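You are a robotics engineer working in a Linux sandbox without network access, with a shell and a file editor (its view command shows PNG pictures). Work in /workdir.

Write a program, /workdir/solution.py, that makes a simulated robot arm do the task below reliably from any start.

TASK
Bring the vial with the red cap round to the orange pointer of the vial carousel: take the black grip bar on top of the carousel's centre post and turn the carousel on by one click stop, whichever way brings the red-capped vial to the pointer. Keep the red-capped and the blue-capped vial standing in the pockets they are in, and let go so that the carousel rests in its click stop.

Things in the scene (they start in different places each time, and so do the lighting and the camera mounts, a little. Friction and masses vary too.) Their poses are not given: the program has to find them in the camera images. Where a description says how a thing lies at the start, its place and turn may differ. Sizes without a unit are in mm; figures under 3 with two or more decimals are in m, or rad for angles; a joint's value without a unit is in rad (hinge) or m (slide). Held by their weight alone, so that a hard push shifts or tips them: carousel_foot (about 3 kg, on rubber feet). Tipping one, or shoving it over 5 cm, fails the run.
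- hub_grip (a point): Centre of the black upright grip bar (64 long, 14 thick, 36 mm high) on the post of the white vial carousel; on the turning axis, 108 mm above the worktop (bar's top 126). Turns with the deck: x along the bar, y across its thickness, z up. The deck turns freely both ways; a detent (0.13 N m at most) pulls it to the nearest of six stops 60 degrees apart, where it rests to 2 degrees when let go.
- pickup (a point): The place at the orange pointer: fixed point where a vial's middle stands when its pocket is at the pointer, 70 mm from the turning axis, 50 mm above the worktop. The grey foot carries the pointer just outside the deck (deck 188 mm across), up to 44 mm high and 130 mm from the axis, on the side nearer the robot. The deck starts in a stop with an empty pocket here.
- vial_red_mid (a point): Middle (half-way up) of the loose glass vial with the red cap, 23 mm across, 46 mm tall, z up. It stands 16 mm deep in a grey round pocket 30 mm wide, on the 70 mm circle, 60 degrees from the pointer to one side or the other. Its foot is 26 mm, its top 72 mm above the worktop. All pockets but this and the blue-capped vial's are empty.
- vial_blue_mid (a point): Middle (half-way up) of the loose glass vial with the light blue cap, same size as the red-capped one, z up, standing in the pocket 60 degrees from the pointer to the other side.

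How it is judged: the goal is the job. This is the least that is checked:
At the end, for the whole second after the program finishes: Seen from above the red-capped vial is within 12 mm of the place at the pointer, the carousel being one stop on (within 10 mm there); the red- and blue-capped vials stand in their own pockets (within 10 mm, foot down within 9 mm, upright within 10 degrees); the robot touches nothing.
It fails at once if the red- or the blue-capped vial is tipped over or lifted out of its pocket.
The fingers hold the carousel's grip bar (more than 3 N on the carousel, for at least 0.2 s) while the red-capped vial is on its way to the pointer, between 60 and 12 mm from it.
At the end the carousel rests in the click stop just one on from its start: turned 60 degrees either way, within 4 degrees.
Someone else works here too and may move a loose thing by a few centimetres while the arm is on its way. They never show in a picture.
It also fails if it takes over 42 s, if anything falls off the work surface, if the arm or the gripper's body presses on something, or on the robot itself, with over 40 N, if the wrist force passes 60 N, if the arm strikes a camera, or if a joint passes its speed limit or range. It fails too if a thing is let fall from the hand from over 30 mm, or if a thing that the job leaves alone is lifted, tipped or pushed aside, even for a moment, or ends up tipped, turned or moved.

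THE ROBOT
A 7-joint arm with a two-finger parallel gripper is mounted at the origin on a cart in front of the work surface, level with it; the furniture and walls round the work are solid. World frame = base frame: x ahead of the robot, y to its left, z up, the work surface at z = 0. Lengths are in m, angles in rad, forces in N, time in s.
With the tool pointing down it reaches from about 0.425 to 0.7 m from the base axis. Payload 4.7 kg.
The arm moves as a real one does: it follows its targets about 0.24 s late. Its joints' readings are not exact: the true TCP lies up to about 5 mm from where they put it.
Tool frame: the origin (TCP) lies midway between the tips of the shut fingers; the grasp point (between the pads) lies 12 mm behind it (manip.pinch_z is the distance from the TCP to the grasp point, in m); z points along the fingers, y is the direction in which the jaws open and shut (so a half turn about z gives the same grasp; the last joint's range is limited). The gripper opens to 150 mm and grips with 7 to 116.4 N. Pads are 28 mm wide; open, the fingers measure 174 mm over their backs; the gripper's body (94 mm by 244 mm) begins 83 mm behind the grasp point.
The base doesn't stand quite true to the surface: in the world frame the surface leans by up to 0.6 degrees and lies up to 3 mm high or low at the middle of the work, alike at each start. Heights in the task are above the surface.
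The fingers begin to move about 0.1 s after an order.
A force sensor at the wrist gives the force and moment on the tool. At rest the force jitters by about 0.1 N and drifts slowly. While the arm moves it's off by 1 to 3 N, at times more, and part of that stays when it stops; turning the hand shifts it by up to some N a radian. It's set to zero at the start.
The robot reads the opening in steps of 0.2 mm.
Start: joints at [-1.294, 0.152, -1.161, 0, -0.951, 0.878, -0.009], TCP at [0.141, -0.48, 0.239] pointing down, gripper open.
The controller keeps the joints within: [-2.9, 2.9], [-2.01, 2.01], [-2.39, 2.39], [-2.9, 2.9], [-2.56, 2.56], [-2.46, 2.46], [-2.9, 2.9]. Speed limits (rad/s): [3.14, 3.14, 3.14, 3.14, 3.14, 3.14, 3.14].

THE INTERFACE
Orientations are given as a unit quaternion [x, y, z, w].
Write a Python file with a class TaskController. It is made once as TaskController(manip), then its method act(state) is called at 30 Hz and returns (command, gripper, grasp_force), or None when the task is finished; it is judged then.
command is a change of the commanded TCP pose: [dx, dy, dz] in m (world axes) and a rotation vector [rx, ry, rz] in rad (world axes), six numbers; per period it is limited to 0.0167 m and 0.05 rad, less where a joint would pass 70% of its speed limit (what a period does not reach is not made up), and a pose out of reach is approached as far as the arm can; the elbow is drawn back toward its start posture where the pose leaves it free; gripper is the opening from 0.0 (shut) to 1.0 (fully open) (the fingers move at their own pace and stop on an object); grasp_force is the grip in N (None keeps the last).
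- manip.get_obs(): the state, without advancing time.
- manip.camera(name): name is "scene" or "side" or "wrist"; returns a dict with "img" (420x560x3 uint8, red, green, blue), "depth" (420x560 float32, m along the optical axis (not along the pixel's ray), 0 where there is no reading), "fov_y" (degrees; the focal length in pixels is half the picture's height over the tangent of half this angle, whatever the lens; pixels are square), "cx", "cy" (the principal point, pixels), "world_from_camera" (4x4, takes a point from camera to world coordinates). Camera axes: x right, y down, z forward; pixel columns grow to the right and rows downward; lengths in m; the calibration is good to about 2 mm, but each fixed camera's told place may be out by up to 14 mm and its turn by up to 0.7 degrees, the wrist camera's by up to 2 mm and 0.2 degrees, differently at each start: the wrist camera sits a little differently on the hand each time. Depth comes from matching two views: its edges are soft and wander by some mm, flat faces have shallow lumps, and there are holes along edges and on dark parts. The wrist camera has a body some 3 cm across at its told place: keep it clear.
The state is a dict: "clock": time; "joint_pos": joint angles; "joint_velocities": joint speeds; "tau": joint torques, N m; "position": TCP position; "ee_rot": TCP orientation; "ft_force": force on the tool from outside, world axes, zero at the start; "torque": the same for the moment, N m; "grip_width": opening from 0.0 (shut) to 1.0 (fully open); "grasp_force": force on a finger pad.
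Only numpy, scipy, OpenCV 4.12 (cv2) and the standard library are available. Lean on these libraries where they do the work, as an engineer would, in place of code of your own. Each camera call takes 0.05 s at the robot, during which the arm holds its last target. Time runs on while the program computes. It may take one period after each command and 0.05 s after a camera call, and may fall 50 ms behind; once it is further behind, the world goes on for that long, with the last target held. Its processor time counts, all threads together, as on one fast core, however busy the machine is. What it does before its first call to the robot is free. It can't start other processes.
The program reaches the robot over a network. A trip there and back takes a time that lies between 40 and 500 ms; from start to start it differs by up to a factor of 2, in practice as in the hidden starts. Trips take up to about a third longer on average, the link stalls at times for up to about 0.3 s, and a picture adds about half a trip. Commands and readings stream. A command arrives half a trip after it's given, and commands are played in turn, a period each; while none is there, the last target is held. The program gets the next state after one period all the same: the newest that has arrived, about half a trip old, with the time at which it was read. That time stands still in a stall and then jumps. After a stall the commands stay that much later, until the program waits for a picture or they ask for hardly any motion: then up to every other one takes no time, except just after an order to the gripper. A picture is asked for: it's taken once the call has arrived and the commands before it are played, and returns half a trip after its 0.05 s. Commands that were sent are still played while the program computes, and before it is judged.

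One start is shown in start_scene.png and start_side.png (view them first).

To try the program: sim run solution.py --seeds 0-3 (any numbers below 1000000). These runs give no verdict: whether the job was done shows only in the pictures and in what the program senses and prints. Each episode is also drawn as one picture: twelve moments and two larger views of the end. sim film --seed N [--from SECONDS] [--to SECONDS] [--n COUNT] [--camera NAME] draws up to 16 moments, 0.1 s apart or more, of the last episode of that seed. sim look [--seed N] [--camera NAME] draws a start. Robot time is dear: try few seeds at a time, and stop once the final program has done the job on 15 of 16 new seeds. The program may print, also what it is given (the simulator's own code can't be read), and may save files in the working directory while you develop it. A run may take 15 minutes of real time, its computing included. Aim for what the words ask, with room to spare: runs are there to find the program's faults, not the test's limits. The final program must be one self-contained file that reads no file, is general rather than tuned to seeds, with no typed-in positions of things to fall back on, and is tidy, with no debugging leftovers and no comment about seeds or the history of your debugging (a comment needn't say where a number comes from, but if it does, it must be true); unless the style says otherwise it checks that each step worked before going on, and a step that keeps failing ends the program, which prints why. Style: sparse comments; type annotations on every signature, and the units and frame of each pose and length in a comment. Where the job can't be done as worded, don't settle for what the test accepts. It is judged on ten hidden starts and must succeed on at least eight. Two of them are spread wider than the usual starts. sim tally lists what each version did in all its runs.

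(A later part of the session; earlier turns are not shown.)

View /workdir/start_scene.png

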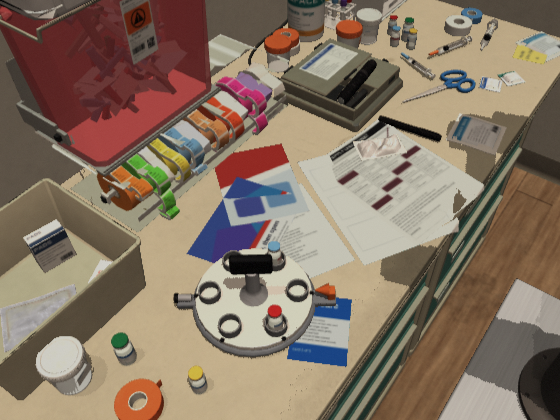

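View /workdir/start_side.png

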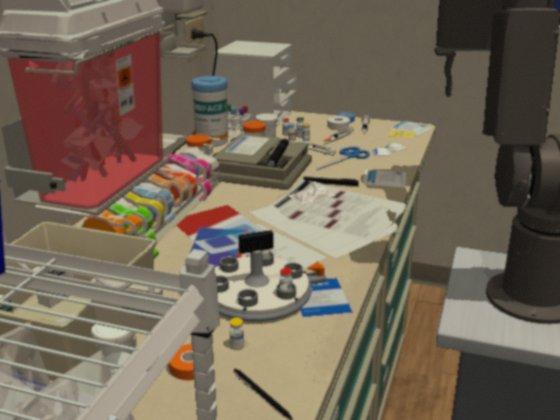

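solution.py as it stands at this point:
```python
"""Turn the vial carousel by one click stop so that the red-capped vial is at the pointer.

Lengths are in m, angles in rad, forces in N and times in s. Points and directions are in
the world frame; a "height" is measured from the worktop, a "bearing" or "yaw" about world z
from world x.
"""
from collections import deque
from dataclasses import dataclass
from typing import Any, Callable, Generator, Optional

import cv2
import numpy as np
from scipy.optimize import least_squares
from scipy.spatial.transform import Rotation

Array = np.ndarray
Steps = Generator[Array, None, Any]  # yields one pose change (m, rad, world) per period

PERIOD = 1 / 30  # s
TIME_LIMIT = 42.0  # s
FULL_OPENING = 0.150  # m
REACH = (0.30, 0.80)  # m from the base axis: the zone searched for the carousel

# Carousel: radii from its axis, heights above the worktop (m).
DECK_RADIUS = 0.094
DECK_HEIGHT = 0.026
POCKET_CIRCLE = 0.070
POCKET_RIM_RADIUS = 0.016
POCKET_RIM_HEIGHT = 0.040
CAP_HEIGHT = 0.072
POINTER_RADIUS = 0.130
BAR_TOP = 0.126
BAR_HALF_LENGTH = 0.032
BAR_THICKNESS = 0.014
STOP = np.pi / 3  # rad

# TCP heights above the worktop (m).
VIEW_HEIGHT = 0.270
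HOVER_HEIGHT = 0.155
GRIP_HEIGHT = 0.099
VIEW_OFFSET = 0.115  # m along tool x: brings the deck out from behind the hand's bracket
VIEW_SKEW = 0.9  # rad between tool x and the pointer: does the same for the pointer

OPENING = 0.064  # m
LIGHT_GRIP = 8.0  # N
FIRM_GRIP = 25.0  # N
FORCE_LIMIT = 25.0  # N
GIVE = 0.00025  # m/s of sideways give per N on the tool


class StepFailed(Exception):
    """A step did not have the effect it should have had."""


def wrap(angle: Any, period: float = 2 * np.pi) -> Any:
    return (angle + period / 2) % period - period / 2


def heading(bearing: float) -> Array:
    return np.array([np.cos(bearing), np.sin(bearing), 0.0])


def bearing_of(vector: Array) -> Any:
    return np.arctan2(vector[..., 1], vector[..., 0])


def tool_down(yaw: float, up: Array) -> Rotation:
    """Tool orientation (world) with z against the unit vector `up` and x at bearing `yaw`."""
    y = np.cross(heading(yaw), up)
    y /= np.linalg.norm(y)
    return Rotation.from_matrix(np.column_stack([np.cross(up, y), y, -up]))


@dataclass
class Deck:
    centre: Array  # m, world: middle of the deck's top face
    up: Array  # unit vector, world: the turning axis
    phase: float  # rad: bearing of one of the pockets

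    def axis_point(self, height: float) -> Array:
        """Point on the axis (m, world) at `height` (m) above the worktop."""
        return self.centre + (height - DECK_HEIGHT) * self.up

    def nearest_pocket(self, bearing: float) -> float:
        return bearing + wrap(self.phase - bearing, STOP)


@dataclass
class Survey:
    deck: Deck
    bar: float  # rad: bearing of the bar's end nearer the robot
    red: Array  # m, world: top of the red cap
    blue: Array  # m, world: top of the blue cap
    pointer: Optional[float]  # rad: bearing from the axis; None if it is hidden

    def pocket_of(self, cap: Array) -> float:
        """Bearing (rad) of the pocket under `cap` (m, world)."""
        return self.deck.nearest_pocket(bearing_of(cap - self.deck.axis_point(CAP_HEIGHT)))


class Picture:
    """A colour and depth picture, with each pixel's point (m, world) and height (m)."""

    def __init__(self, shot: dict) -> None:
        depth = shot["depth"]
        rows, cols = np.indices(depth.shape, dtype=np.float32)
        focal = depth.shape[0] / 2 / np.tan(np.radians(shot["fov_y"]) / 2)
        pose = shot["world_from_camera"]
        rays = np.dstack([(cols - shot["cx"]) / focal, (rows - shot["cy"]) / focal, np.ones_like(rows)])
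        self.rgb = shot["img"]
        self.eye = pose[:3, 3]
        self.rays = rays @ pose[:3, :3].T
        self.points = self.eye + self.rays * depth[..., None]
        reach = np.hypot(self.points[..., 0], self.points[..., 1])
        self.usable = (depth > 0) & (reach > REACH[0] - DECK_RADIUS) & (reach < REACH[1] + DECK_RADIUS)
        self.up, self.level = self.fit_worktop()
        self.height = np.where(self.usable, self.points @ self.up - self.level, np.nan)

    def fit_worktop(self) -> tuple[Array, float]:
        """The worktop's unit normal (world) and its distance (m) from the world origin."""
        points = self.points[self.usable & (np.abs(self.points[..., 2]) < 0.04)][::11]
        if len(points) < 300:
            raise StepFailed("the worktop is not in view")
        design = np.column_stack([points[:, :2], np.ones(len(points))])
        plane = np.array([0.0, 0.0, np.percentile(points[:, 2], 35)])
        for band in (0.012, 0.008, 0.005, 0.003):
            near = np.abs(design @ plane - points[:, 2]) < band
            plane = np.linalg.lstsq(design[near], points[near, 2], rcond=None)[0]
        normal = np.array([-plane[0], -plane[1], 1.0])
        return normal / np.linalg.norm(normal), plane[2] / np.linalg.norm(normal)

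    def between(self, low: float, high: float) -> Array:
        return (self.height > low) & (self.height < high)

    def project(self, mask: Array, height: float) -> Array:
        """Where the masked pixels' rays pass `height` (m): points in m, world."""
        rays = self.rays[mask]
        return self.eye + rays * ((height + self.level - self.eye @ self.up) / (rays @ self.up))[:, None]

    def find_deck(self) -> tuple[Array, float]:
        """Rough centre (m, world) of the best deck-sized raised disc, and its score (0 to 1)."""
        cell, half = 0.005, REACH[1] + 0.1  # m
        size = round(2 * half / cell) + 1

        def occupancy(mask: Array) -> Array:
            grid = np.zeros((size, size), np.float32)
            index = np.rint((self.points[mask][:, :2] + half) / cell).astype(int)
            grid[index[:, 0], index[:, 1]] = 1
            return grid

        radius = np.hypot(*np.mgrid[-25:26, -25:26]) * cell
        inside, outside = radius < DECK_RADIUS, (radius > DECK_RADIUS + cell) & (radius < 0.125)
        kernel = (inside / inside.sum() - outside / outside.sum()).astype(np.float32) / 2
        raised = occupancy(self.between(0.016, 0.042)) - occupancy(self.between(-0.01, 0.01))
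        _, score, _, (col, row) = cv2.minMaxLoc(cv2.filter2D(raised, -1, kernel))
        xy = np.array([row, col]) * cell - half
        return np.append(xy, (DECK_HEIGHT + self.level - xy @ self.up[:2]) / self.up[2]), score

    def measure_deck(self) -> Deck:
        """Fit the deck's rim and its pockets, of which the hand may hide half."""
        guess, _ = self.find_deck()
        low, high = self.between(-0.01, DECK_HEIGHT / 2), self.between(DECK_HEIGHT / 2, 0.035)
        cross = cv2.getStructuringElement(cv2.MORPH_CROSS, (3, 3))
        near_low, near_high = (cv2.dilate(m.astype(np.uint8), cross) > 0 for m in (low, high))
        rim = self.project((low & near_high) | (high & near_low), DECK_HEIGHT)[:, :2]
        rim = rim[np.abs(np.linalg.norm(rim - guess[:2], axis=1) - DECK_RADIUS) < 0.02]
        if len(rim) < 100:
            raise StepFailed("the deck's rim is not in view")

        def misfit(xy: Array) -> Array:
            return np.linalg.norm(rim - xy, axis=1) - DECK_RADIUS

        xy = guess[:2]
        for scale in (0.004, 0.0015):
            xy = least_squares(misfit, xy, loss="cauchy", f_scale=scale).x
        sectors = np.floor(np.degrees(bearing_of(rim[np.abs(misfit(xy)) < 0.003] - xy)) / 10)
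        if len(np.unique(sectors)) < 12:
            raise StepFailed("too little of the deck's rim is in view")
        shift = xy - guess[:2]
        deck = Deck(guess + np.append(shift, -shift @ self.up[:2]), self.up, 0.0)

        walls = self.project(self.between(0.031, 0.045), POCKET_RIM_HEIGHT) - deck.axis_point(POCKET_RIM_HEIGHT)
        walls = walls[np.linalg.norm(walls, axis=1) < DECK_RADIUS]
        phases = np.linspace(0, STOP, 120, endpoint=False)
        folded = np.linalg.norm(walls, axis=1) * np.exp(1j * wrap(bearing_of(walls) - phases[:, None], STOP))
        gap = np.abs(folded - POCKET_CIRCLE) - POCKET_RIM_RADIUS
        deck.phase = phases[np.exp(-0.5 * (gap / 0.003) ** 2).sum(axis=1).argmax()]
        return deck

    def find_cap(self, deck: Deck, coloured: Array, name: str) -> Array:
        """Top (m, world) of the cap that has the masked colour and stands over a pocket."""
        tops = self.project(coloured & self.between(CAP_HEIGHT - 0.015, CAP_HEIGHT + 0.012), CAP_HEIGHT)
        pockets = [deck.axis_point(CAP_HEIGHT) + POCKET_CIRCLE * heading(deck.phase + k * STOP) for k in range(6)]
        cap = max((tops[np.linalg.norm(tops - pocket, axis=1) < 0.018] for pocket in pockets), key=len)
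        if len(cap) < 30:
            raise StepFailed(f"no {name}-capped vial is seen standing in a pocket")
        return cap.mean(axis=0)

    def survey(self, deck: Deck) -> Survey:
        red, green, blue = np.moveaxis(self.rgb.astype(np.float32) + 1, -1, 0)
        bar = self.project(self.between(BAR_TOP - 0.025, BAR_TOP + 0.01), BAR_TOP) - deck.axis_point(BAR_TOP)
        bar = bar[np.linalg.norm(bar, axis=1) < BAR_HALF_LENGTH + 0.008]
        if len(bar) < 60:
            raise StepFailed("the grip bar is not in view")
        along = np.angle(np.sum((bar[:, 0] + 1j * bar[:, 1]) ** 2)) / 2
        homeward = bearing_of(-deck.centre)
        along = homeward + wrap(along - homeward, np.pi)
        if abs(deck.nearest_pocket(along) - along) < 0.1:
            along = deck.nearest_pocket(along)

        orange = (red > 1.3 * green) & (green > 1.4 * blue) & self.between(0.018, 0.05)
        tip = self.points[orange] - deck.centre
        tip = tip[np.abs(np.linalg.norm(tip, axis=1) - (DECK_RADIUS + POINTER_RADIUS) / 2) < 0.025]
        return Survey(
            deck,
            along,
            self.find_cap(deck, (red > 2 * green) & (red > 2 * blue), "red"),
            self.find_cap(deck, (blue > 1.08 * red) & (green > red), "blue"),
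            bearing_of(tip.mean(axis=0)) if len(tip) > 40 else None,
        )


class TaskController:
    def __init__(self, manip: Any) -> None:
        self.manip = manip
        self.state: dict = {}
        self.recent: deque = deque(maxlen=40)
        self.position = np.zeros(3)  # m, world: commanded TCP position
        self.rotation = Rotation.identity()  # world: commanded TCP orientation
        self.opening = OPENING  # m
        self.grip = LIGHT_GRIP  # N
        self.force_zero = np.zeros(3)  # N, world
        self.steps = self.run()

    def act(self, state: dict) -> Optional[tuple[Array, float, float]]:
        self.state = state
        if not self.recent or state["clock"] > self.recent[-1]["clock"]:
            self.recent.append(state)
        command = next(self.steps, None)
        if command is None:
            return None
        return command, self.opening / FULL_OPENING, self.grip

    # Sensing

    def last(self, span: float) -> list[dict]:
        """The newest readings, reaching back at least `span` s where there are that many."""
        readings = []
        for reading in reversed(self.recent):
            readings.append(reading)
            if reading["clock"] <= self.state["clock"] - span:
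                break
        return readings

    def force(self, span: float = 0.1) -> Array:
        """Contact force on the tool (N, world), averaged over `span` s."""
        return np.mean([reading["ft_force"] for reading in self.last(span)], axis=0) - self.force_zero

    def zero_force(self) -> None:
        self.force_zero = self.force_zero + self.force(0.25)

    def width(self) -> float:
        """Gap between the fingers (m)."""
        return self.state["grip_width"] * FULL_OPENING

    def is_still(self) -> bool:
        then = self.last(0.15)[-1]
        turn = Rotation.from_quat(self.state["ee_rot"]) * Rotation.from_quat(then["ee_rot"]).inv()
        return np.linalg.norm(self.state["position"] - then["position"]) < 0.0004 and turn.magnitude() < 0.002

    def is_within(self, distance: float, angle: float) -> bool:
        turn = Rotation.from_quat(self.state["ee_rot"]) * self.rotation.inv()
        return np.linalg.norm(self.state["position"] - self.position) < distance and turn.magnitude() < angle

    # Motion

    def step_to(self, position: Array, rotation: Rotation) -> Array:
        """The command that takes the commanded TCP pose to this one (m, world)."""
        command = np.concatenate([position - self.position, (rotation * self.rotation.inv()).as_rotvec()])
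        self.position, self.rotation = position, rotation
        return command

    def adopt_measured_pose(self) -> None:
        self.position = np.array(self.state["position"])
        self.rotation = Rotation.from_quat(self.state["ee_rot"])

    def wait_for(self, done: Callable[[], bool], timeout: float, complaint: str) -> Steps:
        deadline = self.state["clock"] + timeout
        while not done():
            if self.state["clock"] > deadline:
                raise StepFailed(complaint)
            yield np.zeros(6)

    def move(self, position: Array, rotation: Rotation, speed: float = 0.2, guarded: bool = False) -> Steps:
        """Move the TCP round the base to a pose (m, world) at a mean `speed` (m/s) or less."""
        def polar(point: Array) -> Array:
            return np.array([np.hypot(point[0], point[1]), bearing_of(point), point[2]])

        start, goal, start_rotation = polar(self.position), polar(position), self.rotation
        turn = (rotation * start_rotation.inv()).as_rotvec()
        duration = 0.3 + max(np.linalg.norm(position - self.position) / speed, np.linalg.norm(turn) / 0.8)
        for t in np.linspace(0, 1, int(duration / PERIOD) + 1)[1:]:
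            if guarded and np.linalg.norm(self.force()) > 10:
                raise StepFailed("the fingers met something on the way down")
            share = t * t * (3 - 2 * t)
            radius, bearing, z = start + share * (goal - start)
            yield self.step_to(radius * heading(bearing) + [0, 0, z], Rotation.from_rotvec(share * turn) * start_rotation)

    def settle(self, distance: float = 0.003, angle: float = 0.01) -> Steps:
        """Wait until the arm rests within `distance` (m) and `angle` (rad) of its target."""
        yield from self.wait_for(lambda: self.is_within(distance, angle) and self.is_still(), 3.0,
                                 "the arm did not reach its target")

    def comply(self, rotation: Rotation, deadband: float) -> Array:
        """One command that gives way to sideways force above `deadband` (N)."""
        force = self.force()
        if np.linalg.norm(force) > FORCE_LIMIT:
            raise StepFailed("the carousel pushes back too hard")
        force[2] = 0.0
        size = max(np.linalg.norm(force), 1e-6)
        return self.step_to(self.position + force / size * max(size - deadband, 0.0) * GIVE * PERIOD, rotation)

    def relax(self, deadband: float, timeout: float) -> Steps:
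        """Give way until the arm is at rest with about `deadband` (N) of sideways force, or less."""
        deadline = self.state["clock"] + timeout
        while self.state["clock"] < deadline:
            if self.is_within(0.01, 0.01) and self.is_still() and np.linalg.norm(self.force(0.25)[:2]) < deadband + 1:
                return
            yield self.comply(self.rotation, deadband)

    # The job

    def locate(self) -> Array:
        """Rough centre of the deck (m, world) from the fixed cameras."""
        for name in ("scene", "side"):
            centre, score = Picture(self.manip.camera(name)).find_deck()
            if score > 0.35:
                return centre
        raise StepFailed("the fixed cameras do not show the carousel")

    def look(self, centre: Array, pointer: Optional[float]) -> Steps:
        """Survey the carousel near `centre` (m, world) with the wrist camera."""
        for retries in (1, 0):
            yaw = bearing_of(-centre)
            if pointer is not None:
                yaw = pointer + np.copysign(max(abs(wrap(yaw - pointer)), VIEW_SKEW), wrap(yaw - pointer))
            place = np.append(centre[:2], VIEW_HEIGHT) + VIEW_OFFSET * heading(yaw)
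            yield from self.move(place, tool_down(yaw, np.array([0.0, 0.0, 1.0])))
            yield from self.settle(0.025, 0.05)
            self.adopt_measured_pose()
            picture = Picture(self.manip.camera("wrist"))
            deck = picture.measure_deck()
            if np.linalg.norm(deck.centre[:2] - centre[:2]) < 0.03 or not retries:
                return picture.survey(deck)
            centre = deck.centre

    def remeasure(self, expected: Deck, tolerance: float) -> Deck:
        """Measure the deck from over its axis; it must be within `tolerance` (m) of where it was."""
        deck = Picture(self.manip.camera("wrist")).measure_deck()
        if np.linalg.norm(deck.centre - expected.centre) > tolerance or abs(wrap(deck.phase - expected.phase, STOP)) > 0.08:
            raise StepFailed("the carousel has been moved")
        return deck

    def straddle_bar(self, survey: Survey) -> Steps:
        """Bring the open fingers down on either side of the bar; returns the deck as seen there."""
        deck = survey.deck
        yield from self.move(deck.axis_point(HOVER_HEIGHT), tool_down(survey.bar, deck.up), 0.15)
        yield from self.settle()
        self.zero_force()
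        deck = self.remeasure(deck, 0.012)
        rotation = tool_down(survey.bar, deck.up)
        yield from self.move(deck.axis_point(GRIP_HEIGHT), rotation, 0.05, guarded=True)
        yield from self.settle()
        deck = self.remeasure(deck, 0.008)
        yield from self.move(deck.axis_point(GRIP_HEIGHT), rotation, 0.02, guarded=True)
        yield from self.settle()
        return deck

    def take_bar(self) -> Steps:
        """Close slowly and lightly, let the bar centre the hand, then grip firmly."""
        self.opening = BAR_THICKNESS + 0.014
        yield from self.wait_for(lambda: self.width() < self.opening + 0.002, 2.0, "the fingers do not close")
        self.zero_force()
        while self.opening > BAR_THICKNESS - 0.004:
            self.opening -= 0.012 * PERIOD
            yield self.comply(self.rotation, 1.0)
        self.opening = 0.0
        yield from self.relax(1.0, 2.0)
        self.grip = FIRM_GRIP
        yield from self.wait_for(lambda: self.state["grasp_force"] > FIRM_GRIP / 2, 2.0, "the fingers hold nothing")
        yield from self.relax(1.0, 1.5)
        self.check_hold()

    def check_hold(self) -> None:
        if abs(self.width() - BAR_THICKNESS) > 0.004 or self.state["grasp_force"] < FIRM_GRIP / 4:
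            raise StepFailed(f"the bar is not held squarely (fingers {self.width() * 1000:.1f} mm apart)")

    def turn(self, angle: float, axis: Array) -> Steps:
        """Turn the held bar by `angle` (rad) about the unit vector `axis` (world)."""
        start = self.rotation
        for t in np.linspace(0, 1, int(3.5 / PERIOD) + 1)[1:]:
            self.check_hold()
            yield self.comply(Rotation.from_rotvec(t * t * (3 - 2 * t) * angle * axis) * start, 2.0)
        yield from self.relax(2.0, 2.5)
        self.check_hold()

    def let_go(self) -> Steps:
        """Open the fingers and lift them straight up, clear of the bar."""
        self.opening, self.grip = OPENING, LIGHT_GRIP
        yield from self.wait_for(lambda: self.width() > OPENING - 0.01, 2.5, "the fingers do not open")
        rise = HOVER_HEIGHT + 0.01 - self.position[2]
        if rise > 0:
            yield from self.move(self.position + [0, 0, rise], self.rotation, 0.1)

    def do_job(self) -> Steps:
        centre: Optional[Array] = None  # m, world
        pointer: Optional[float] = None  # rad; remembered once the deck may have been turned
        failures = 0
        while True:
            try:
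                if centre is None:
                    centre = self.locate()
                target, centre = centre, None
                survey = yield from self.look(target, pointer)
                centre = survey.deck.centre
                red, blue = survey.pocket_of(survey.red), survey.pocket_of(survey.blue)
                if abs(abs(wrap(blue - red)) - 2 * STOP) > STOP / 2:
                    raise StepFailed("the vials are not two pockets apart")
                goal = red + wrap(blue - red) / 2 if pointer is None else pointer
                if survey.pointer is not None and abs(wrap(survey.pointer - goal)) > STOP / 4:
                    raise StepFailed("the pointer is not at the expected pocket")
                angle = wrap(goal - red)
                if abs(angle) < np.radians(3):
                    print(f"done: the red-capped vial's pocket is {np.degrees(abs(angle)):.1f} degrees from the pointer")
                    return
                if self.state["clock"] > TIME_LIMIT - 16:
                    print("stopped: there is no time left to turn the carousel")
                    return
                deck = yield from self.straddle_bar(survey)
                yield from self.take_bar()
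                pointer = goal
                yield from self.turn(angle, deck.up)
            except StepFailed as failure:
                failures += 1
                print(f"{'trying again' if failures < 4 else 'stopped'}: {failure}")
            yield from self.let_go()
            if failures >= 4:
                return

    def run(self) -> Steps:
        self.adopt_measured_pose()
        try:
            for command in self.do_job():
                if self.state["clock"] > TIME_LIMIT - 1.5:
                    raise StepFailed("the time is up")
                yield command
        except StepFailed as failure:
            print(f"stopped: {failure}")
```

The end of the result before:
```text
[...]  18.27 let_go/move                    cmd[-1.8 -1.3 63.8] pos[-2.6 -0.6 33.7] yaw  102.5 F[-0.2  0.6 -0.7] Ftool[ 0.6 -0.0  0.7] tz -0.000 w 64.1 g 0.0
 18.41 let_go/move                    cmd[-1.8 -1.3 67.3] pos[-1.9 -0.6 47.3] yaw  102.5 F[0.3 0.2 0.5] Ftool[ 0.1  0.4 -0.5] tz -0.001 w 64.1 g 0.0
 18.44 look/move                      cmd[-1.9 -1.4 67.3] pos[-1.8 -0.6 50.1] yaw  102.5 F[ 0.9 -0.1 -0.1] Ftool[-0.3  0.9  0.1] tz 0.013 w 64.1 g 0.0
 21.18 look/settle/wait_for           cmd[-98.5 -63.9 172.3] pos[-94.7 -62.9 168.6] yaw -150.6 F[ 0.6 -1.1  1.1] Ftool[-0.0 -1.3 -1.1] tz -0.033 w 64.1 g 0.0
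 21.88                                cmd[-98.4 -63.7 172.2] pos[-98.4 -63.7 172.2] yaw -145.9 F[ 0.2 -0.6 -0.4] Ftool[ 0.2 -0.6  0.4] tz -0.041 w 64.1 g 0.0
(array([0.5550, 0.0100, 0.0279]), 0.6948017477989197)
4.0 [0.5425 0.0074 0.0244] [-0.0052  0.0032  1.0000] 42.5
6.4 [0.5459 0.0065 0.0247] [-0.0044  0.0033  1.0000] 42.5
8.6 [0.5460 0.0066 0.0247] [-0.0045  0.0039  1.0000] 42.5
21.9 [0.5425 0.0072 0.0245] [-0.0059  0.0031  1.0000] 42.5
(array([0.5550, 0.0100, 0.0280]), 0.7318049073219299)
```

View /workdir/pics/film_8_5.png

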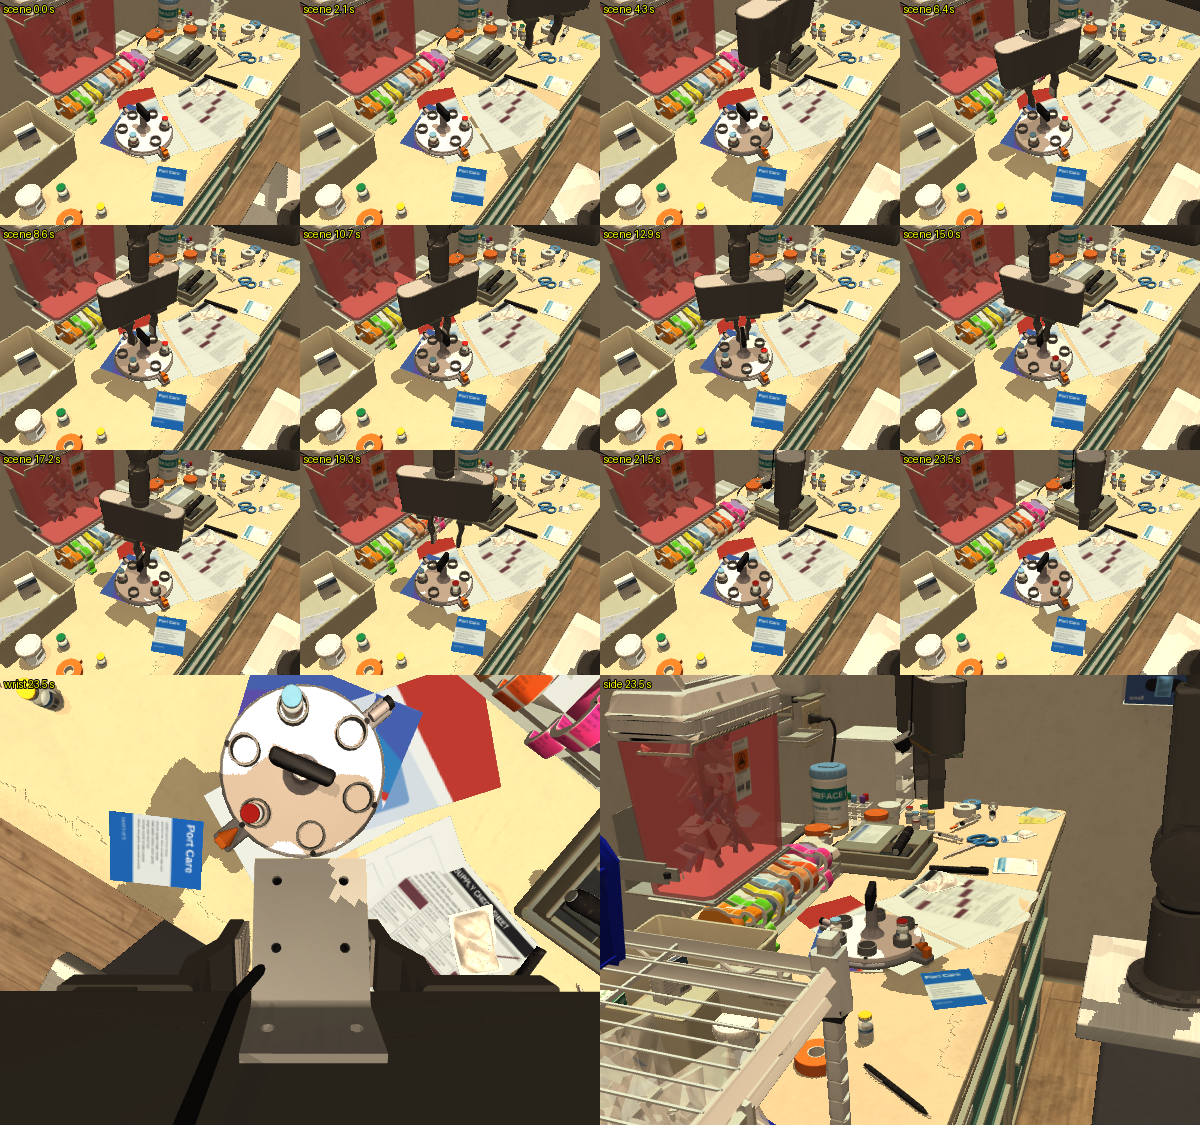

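```bash
cd /workdir; python3 - <<'E'
s=open('solution.py').read()
def rep(a,b):
    global s
    assert s.count(a)==1,a
    s=s.replace(a,b)
rep("VIEW_HEIGHT = 0.270","VIEW_HEIGHT = 0.295")
rep("VIEW_OFFSET = 0.115","VIEW_OFFSET = 0.118")
rep("GIVE = 0.00025  # m/s of sideways give per N on the tool\n","GIVE = 0.0004  # m/s that the target gives way per N on the tool\nFOLLOW = 4.0  # 1/s: rate at which the target follows a hand that the bar is guiding\n")
a=s.index("    def find_cap(");b=s.index("class TaskController")
s=s[:a]+'''    def find_cap(self, deck: Deck, mask: Array, name: str) -> Array:
        """Top (m, world) of the cap that most of the masked pixels show standing over a pocket."""
        tops = self.project(mask & self.between(CAP_HEIGHT - 0.012, CAP_HEIGHT + 0.012), CAP_HEIGHT)
        cap = max((tops[np.linalg.norm(tops - place, axis=1) < 0.018] for place in deck.ring(POCKET_CIRCLE, CAP_HEIGHT)),
                  key=len)
        if len(cap) < 30:
            raise StepFailed(f"no {name}-capped vial is seen standing in a pocket")
        return cap.mean(axis=0)

    def find_bar(self, deck: Deck) -> float:
        """Bearing (rad) of the grip bar's end nearer the robot."""
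        top = self.project(self.between(BAR_TOP - 0.025, BAR_TOP + 0.01), BAR_TOP) - deck.axis_point(BAR_TOP)
        top = top[np.linalg.norm(top, axis=1) < BAR_HALF_LENGTH + 0.008]
        if len(top) < 40:
            raise StepFailed("the grip bar is not in view")
        homeward = bearing_of(-deck.centre)
        along = homeward + wrap(np.angle(np.sum((top[:, 0] + 1j * top[:, 1]) ** 2)) / 2 - homeward, np.pi)
        # The pockets give a finer bearing than the bar's ragged outline does.
        pocket = deck.nearest_pocket(along)
        return pocket if abs(pocket - along) < 0.15 else along

    def find_pointer(self, deck: Deck, orange: Array) -> Optional[float]:
        """Bearing (rad) of the pointer from the axis, or None if it is hidden."""
        points = self.points[orange & self.between(0.018, 0.05)]
        tip = max((points[np.linalg.norm(points - place, axis=1) < 0.025] for place in deck.ring(POINTER_CIRCLE, 0.035)),
                  key=len)
        return bearing_of(tip.mean(axis=0) - deck.centre) if len(tip) > 40 else None

    def survey(self, deck: Deck) -> Survey:
        red, green, blue = np.moveaxis(self.rgb.astype(np.float32) + 1, -1, 0)
        red_cap = self.find_cap(deck, (red > 2 * green) & (red > 2 * blue), "red")
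        elsewhere = np.linalg.norm(self.points - red_cap, axis=-1) > 0.04
        blue_cap = self.find_cap(deck, elsewhere & (blue > 0.9 * red), "blue")
        pointer = self.find_pointer(deck, (red > 1.4 * green) & (green > 1.5 * blue) & (red > 3 * blue))
        return Survey(deck, self.find_bar(deck), red_cap, blue_cap, pointer)


'''+s[b:]
rep("POINTER_RADIUS = 0.130","POINTER_CIRCLE = 0.115")
rep('''    def nearest_pocket(''','''    def ring(self, radius: float, height: float) -> list[Array]:
        """Six points (m, world) in line with the pockets, at `radius` and `height` (m)."""
        return [self.axis_point(height) + radius * heading(self.phase + k * STOP) for k in range(6)]

    def nearest_pocket(''')
a=s.index("    def comply(");b=s.index("    # The job")
s=s[:a]+'''    def comply(self, rotation: Rotation, follow: float) -> Array:
        """One command that gives way to force and closes on the measured place at `follow` (1/s)."""
        force = self.force()
        size = np.linalg.norm(force)
        if size > FORCE_LIMIT:
            raise StepFailed("the carousel pushes back too hard")
        velocity = GIVE * force * (1 - FORCE_NOISE / max(size, FORCE_NOISE)) + follow * (self.state["position"] - self.position)
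        return self.step_to(self.position + velocity * PERIOD, rotation)

    def ride(self, done: Callable[[], bool], timeout: float, complaint: str) -> Steps:
        """Let the held bar guide the hand until `done`."""
        for _ in self.wait_for(done, timeout, complaint):
            yield self.comply(self.rotation, FOLLOW)

'''+s[b:]
rep("FORCE_LIMIT = 25.0  # N\n","FORCE_NOISE = 1.5  # N\nFORCE_LIMIT = 22.0  # N\n")
rep('''            yield self.comply(self.rotation, 1.0)
        self.opening = 0.0
        yield from self.relax(1.0, 2.0)
        self.grip = FIRM_GRIP
        yield from self.wait_for(lambda: self.state["grasp_force"] > FIRM_GRIP / 2, 2.0, "the fingers hold nothing")
        yield from self.relax(1.0, 1.5)
''','''            yield self.comply(self.rotation, 0.0)
        self.opening = 0.0
        yield from self.wait_for(lambda: self.state["grasp_force"] > LIGHT_GRIP / 2, 2.0, "the fingers hold nothing")
        self.grip = FIRM_GRIP
        yield from self.ride(lambda: self.state["grasp_force"] > 0.8 * FIRM_GRIP, 2.0, "the grip does not tighten")
''')
rep('''* start, 2.0)
        yield from self.relax(2.0, 2.5)
''','''* start, FOLLOW)
        yield from self.ride(lambda: self.is_within(0.005, 0.02) and self.is_still(), 3.0, "the turn fell short")
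''')
a=s.index("    def look(");b=s.index("    def straddle_bar")
s=s[:a]+'''    def observe(self) -> tuple[Picture, Deck]:
        """Measure the deck with the wrist camera; its place is forgotten if that fails."""
        self.centre = None
        picture = Picture(self.manip.camera("wrist"))
        deck = picture.measure_deck()
        self.centre = deck.centre
        return picture, deck

    def look(self) -> Steps:
        """Go where the wrist camera sees the whole deck; returns the survey made there."""
        for _ in range(2):
            centre = self.locate() if self.centre is None else self.centre
            yaw = bearing_of(-centre)
            if self.pointer is not None:
                skew = wrap(yaw - self.pointer)
                yaw = self.pointer + np.copysign(max(abs(skew), VIEW_SKEW), skew)
            place = np.append(centre[:2], VIEW_HEIGHT) + VIEW_OFFSET * heading(yaw)
            yield from self.move(place, tool_down(yaw, np.array([0.0, 0.0, 1.0])))
            # The first reading is not quite the controller's own target, so the two are matched at rest.
            yield from self.settle(0.025, 0.05)
            self.adopt_measured_pose()
            picture, deck = self.observe()
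            if np.linalg.norm(deck.centre[:2] - centre[:2]) < 0.025:
                break
        return picture.survey(deck)

    def remeasure(self, expected: Deck, tolerance: float) -> Deck:
        """Measure the deck from over its axis; it must be within `tolerance` (m) of where it was."""
        _, deck = self.observe()
        turned = abs(wrap(deck.phase - expected.phase, STOP))
        if np.linalg.norm(deck.centre - expected.centre) > tolerance or turned > np.radians(3):
            raise StepFailed("the carousel has been moved")
        return deck

'''+s[b:]
a=s.index("    def do_job(");b=s.index("    def run(")
s=s[:a]+'''    def plan_turn(self, survey: Survey) -> tuple[float, float]:
        """The pointer's bearing and the turn that takes the red-capped vial there (rad)."""
        red, blue = survey.pocket_of(survey.red), survey.pocket_of(survey.blue)
        if abs(abs(wrap(blue - red)) - 2 * STOP) > STOP / 2:
            raise StepFailed("the vials are not two pockets apart")
        # Until the deck has been turned, the pointer is midway between the vials.
        pointer = red + wrap(blue - red) / 2 if self.pointer is None else self.pointer
        if survey.pointer is not None and abs(wrap(survey.pointer - pointer)) > STOP / 4:
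            raise StepFailed("the pointer is not at the expected pocket")
        return pointer, wrap(pointer - red)

    def do_job(self) -> Steps:
        failures = 0
        while failures < MAX_FAILURES:
            try:
                survey = yield from self.look()
                pointer, angle = self.plan_turn(survey)
                if abs(angle) < np.radians(3):
                    print(f"done: the red-capped vial's pocket is {np.degrees(abs(angle)):.1f} degrees from the pointer")
                    return
                if self.state["clock"] > TIME_LIMIT - 15:
                    print("stopped: there is no time left to turn the carousel")
                    return
                deck = yield from self.straddle_bar(survey)
                yield from self.take_bar()
                self.pointer = pointer
                yield from self.turn(angle, deck.up)
            except StepFailed as failure:
                failures += 1
                print(f"{'trying again' if failures < MAX_FAILURES else 'stopped'}: {failure}")
            yield from self.let_go()

'''+s[b:]
rep("FULL_OPENING =","MAX_FAILURES = 4\nFULL_OPENING =")
rep("        self.steps = self.run()\n","        self.centre: Optional[Array] = None  # m, world: where the deck was last seen\n        self.pointer: Optional[float] = None  # rad: its bearing, kept once a turn has begun\n        self.steps = self.run()\n")
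open('solution.py','w').write(s)
E
cat solution.py dev/wrap_tail.py > dev/logged.py; sim run dev/logged.py --seeds 5-8
cat > dev/summ.py <<'E'
import sys,pickle,numpy as np
sys.path.insert(0,'/workdir')
from solution import *
np.set_printoptions(precision=1,suppress=True,linewidth=220)
for f in sys.argv[1:]:
    log,pics=pickle.load(open(f,'rb'));print(f)
    h=[l for l in log if l[4].startswith(('turn','take'))]
    if h:
        F=np.array([l[0]['ft_force']-l[5] for l in h[20:]]);t=[l for l in h if l[4].startswith('turn')]
        g=[l for l in log if l[4].startswith('let_go/wait')]
        print('  maxF xy %.1f z %.1f'%(np.linalg.norm(F[:,:2],axis=1).max(),abs(F[:,2]).max()),'close shift',1e3*(t[0][0]['position']-h[0][0]['position']),'turn shift',1e3*(t[-1][0]['position']-t[0][0]['position']),'spring %.1f'%max(1e3*np.linalg.norm(l[0]['position']-t[-1][0]['position']) for l in g),'w',round(min(l[0]['grip_width'] for l in t)*150,1),round(max(l[0]['grip_width'] for l in t)*150,1),'j7 %.2f'%max(abs(l[0]['joint_pos'][6]) for l in log))
    for p in pics:
        P=Picture(p)
        if p['name']!='wrist': c,s=P.find_deck();print('  ',p['name'],c*1e3,round(s,2));continue
        try:
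            d=P.measure_deck();o=f"   t{p['state']['clock']:.1f} {d.centre*1e3} ph {np.degrees(d.phase):.1f}"
            if p['state']['position'][2]>.2:
                s=P.survey(d);ax=d.axis_point(CAP_HEIGHT)
                col=lambda c:np.median(P.rgb[np.linalg.norm(P.points-c,axis=-1)<.006],axis=0)
                o+=f" bar/red/blue/ptr {np.degrees(wrap(np.array([s.bar,bearing_of(s.red-ax),bearing_of(s.blue-ax),s.pointer or np.nan])))} off {[round(1e3*float(np.linalg.norm(c-ax-.07*heading(s.pocket_of(c)))),1) for c in (s.red,s.blue)]} {col(s.red)} {col(s.blue)}"
            print(o)
        except StepFailed as e: print('    ',e)
E
python3 dev/summ.py $(ls dev/r_*.pkl | tail -4)
```

```text
seed 5: ran (21.76 s, 0.12 s of it while the program computed)
  peaks (forces smoothed over 0.04 s; joint_speed as a share of its limit): {'wrist_N': 20.19, 'joint_speed': 0.36}
  printed:
    done: the red-capped vial's pocket is 0.5 degrees from the pointer
    /workdir/dev/r_1799224604778.pkl
seed 6: ran (22.97 s, 0.24 s of it while the program computed)
  peaks (forces smoothed over 0.04 s; joint_speed as a share of its limit): {'wrist_N': 6.78, 'joint_speed': 0.37}
  printed:
    done: the red-capped vial's pocket is 0.0 degrees from the pointer
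    /workdir/dev/r_1799224604783.pkl
seed 7: ran (20.03 s, 0.11 s of it while the program computed)
  peaks (forces smoothed over 0.04 s; joint_speed as a share of its limit): {'wrist_N': 7.44, 'joint_speed': 0.2}
  printed:
    done: the red-capped vial's pocket is 0.5 degrees from the pointer
    /workdir/dev/r_1799224601501.pkl
seed 8: ran (20.87 s, 0.17 s of it while the program computed)
  peaks (forces smoothed over 0.04 s; joint_speed as a share of its limit): {'wrist_N': 7.3, 'joint_speed': 0.21}
  printed:
    done: the red-capped vial's pocket is 0.5 degrees from the pointer
    /workdir/dev/r_1799224600637.pkl
seed 5 drawn, picture: /workdir/pics/film_12_5.png
seed 6 drawn, picture: /workdir/pics/film_12_6.png
seed 7 drawn, picture: /workdir/pics/film_12_7.png
seed 8 drawn, picture: /workdir/pics/film_12_8.png
4 run
dev/r_1799224600637.pkl
  maxF xy 4.2 z 4.5 close shift [ 0.4 -1.6 -0. ] turn shift [-0.2 -1.7 -0. ] spring 1.3 w 13.8 14.0 j7 0.77
   scene [505.   55.   33.3] 0.71
   t4.2 [490.   56.8  22.6] ph 23.0 bar/red/blue/ptr [-157.   -96.3  144.1    nan] off [1.2, 1.4] [214.  43.  37.] [143.5 202.  221. ]
   t6.8 [493.   57.5  23.9] ph 22.5
   t8.9 [493.3  57.4  24.1] ph 23.0
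   t19.2 [490.3  58.   22.7] ph 23.5 bar/red/blue/ptr [ 143.5 -154.6   83.5 -156.6] off [2.4, 1.6] [178.  30.  27.] [185. 239. 248.]
   scene [505.   55.   33.1] 0.73
dev/r_1799224601501.pkl
  maxF xy 3.4 z 4.3 close shift [-0.5 -1.5 -0.3] turn shift [-0.2  1.5 -0. ] spring 1.2 w 13.8 13.8 j7 0.59
   scene [530.   40.   19.1] 0.74
   t3.9 [537.   36.8  25.3] ph 37.5 bar/red/blue/ptr [ 157.5   97.4 -143.8  158. ] off [0.7, 1.6] [201.  35.  32.] [126. 188. 218.]
   t6.3 [541.3  36.1  25.9] ph 38.5
   t8.4 [541.7  36.2  25.9] ph 38.0
   t18.4 [536.3  35.8  25.5] ph 38.0 bar/red/blue/ptr [-142.   157.   -83.   157.8] off [1.9, 1.8] [220.  40.  37.] [137. 203. 230.]
   scene [530.   40.   19.3] 0.71
dev/r_1799224604778.pkl
  maxF xy 7.4 z 16.4 close shift [ 0.  -0.6 -0.1] turn shift [-2.2 -2.1 -0.1] spring 3.2 w 13.8 13.8 j7 1.36
   scene [555.   10.   27.9] 0.69
   t4.0 [542.9   7.3  24.4] ph 42.5 bar/red/blue/ptr [ 162.5 -137.9  103.2    nan] off [0.9, 1.3] [165.  27.  25.] [172. 235. 246.]
   t6.8 [546.    6.6  24.7] ph 42.5
   t8.9 [546.    6.5  24.7] ph 42.5
   t20.1 [542.    7.3  24.6] ph 42.0 bar/red/blue/ptr [102.  161.7  42.2 162.3] off [0.8, 0.7] [184.  32.  29.] [183. 242. 250.]
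   scene [555.   10.   27.8] 0.72
dev/r_1799224604783.pkl
  maxF xy 5.3 z 3.3 close shift [-0.1 -0.3 -0.2] turn shift [-1.1 -1.4 -0. ] spring 7.0 w 13.8 13.8 j7 1.11
   scene [565.  -50.   30.4] 0.64
   t4.4 [549.9 -56.9  23.7] ph 50.0 bar/red/blue/ptr [ 170.  -129.5  110.4    nan] off [0.9, 1.5] [178.  32.  29.] [116. 180. 196.]
   t7.3 [553.7 -58.   25.1] ph 50.5
   t9.5 [553.9 -57.8  25.5] ph 49.5
   t21.2 [550.  -58.1  24. ] ph 50.0 bar/red/blue/ptr [110.  170.8  50.1 169.8] off [1.5, 1.5] [196.  35.  31.] [129.5 197.  212. ]
   scene [565.  -50.   30.7] 0.66
```

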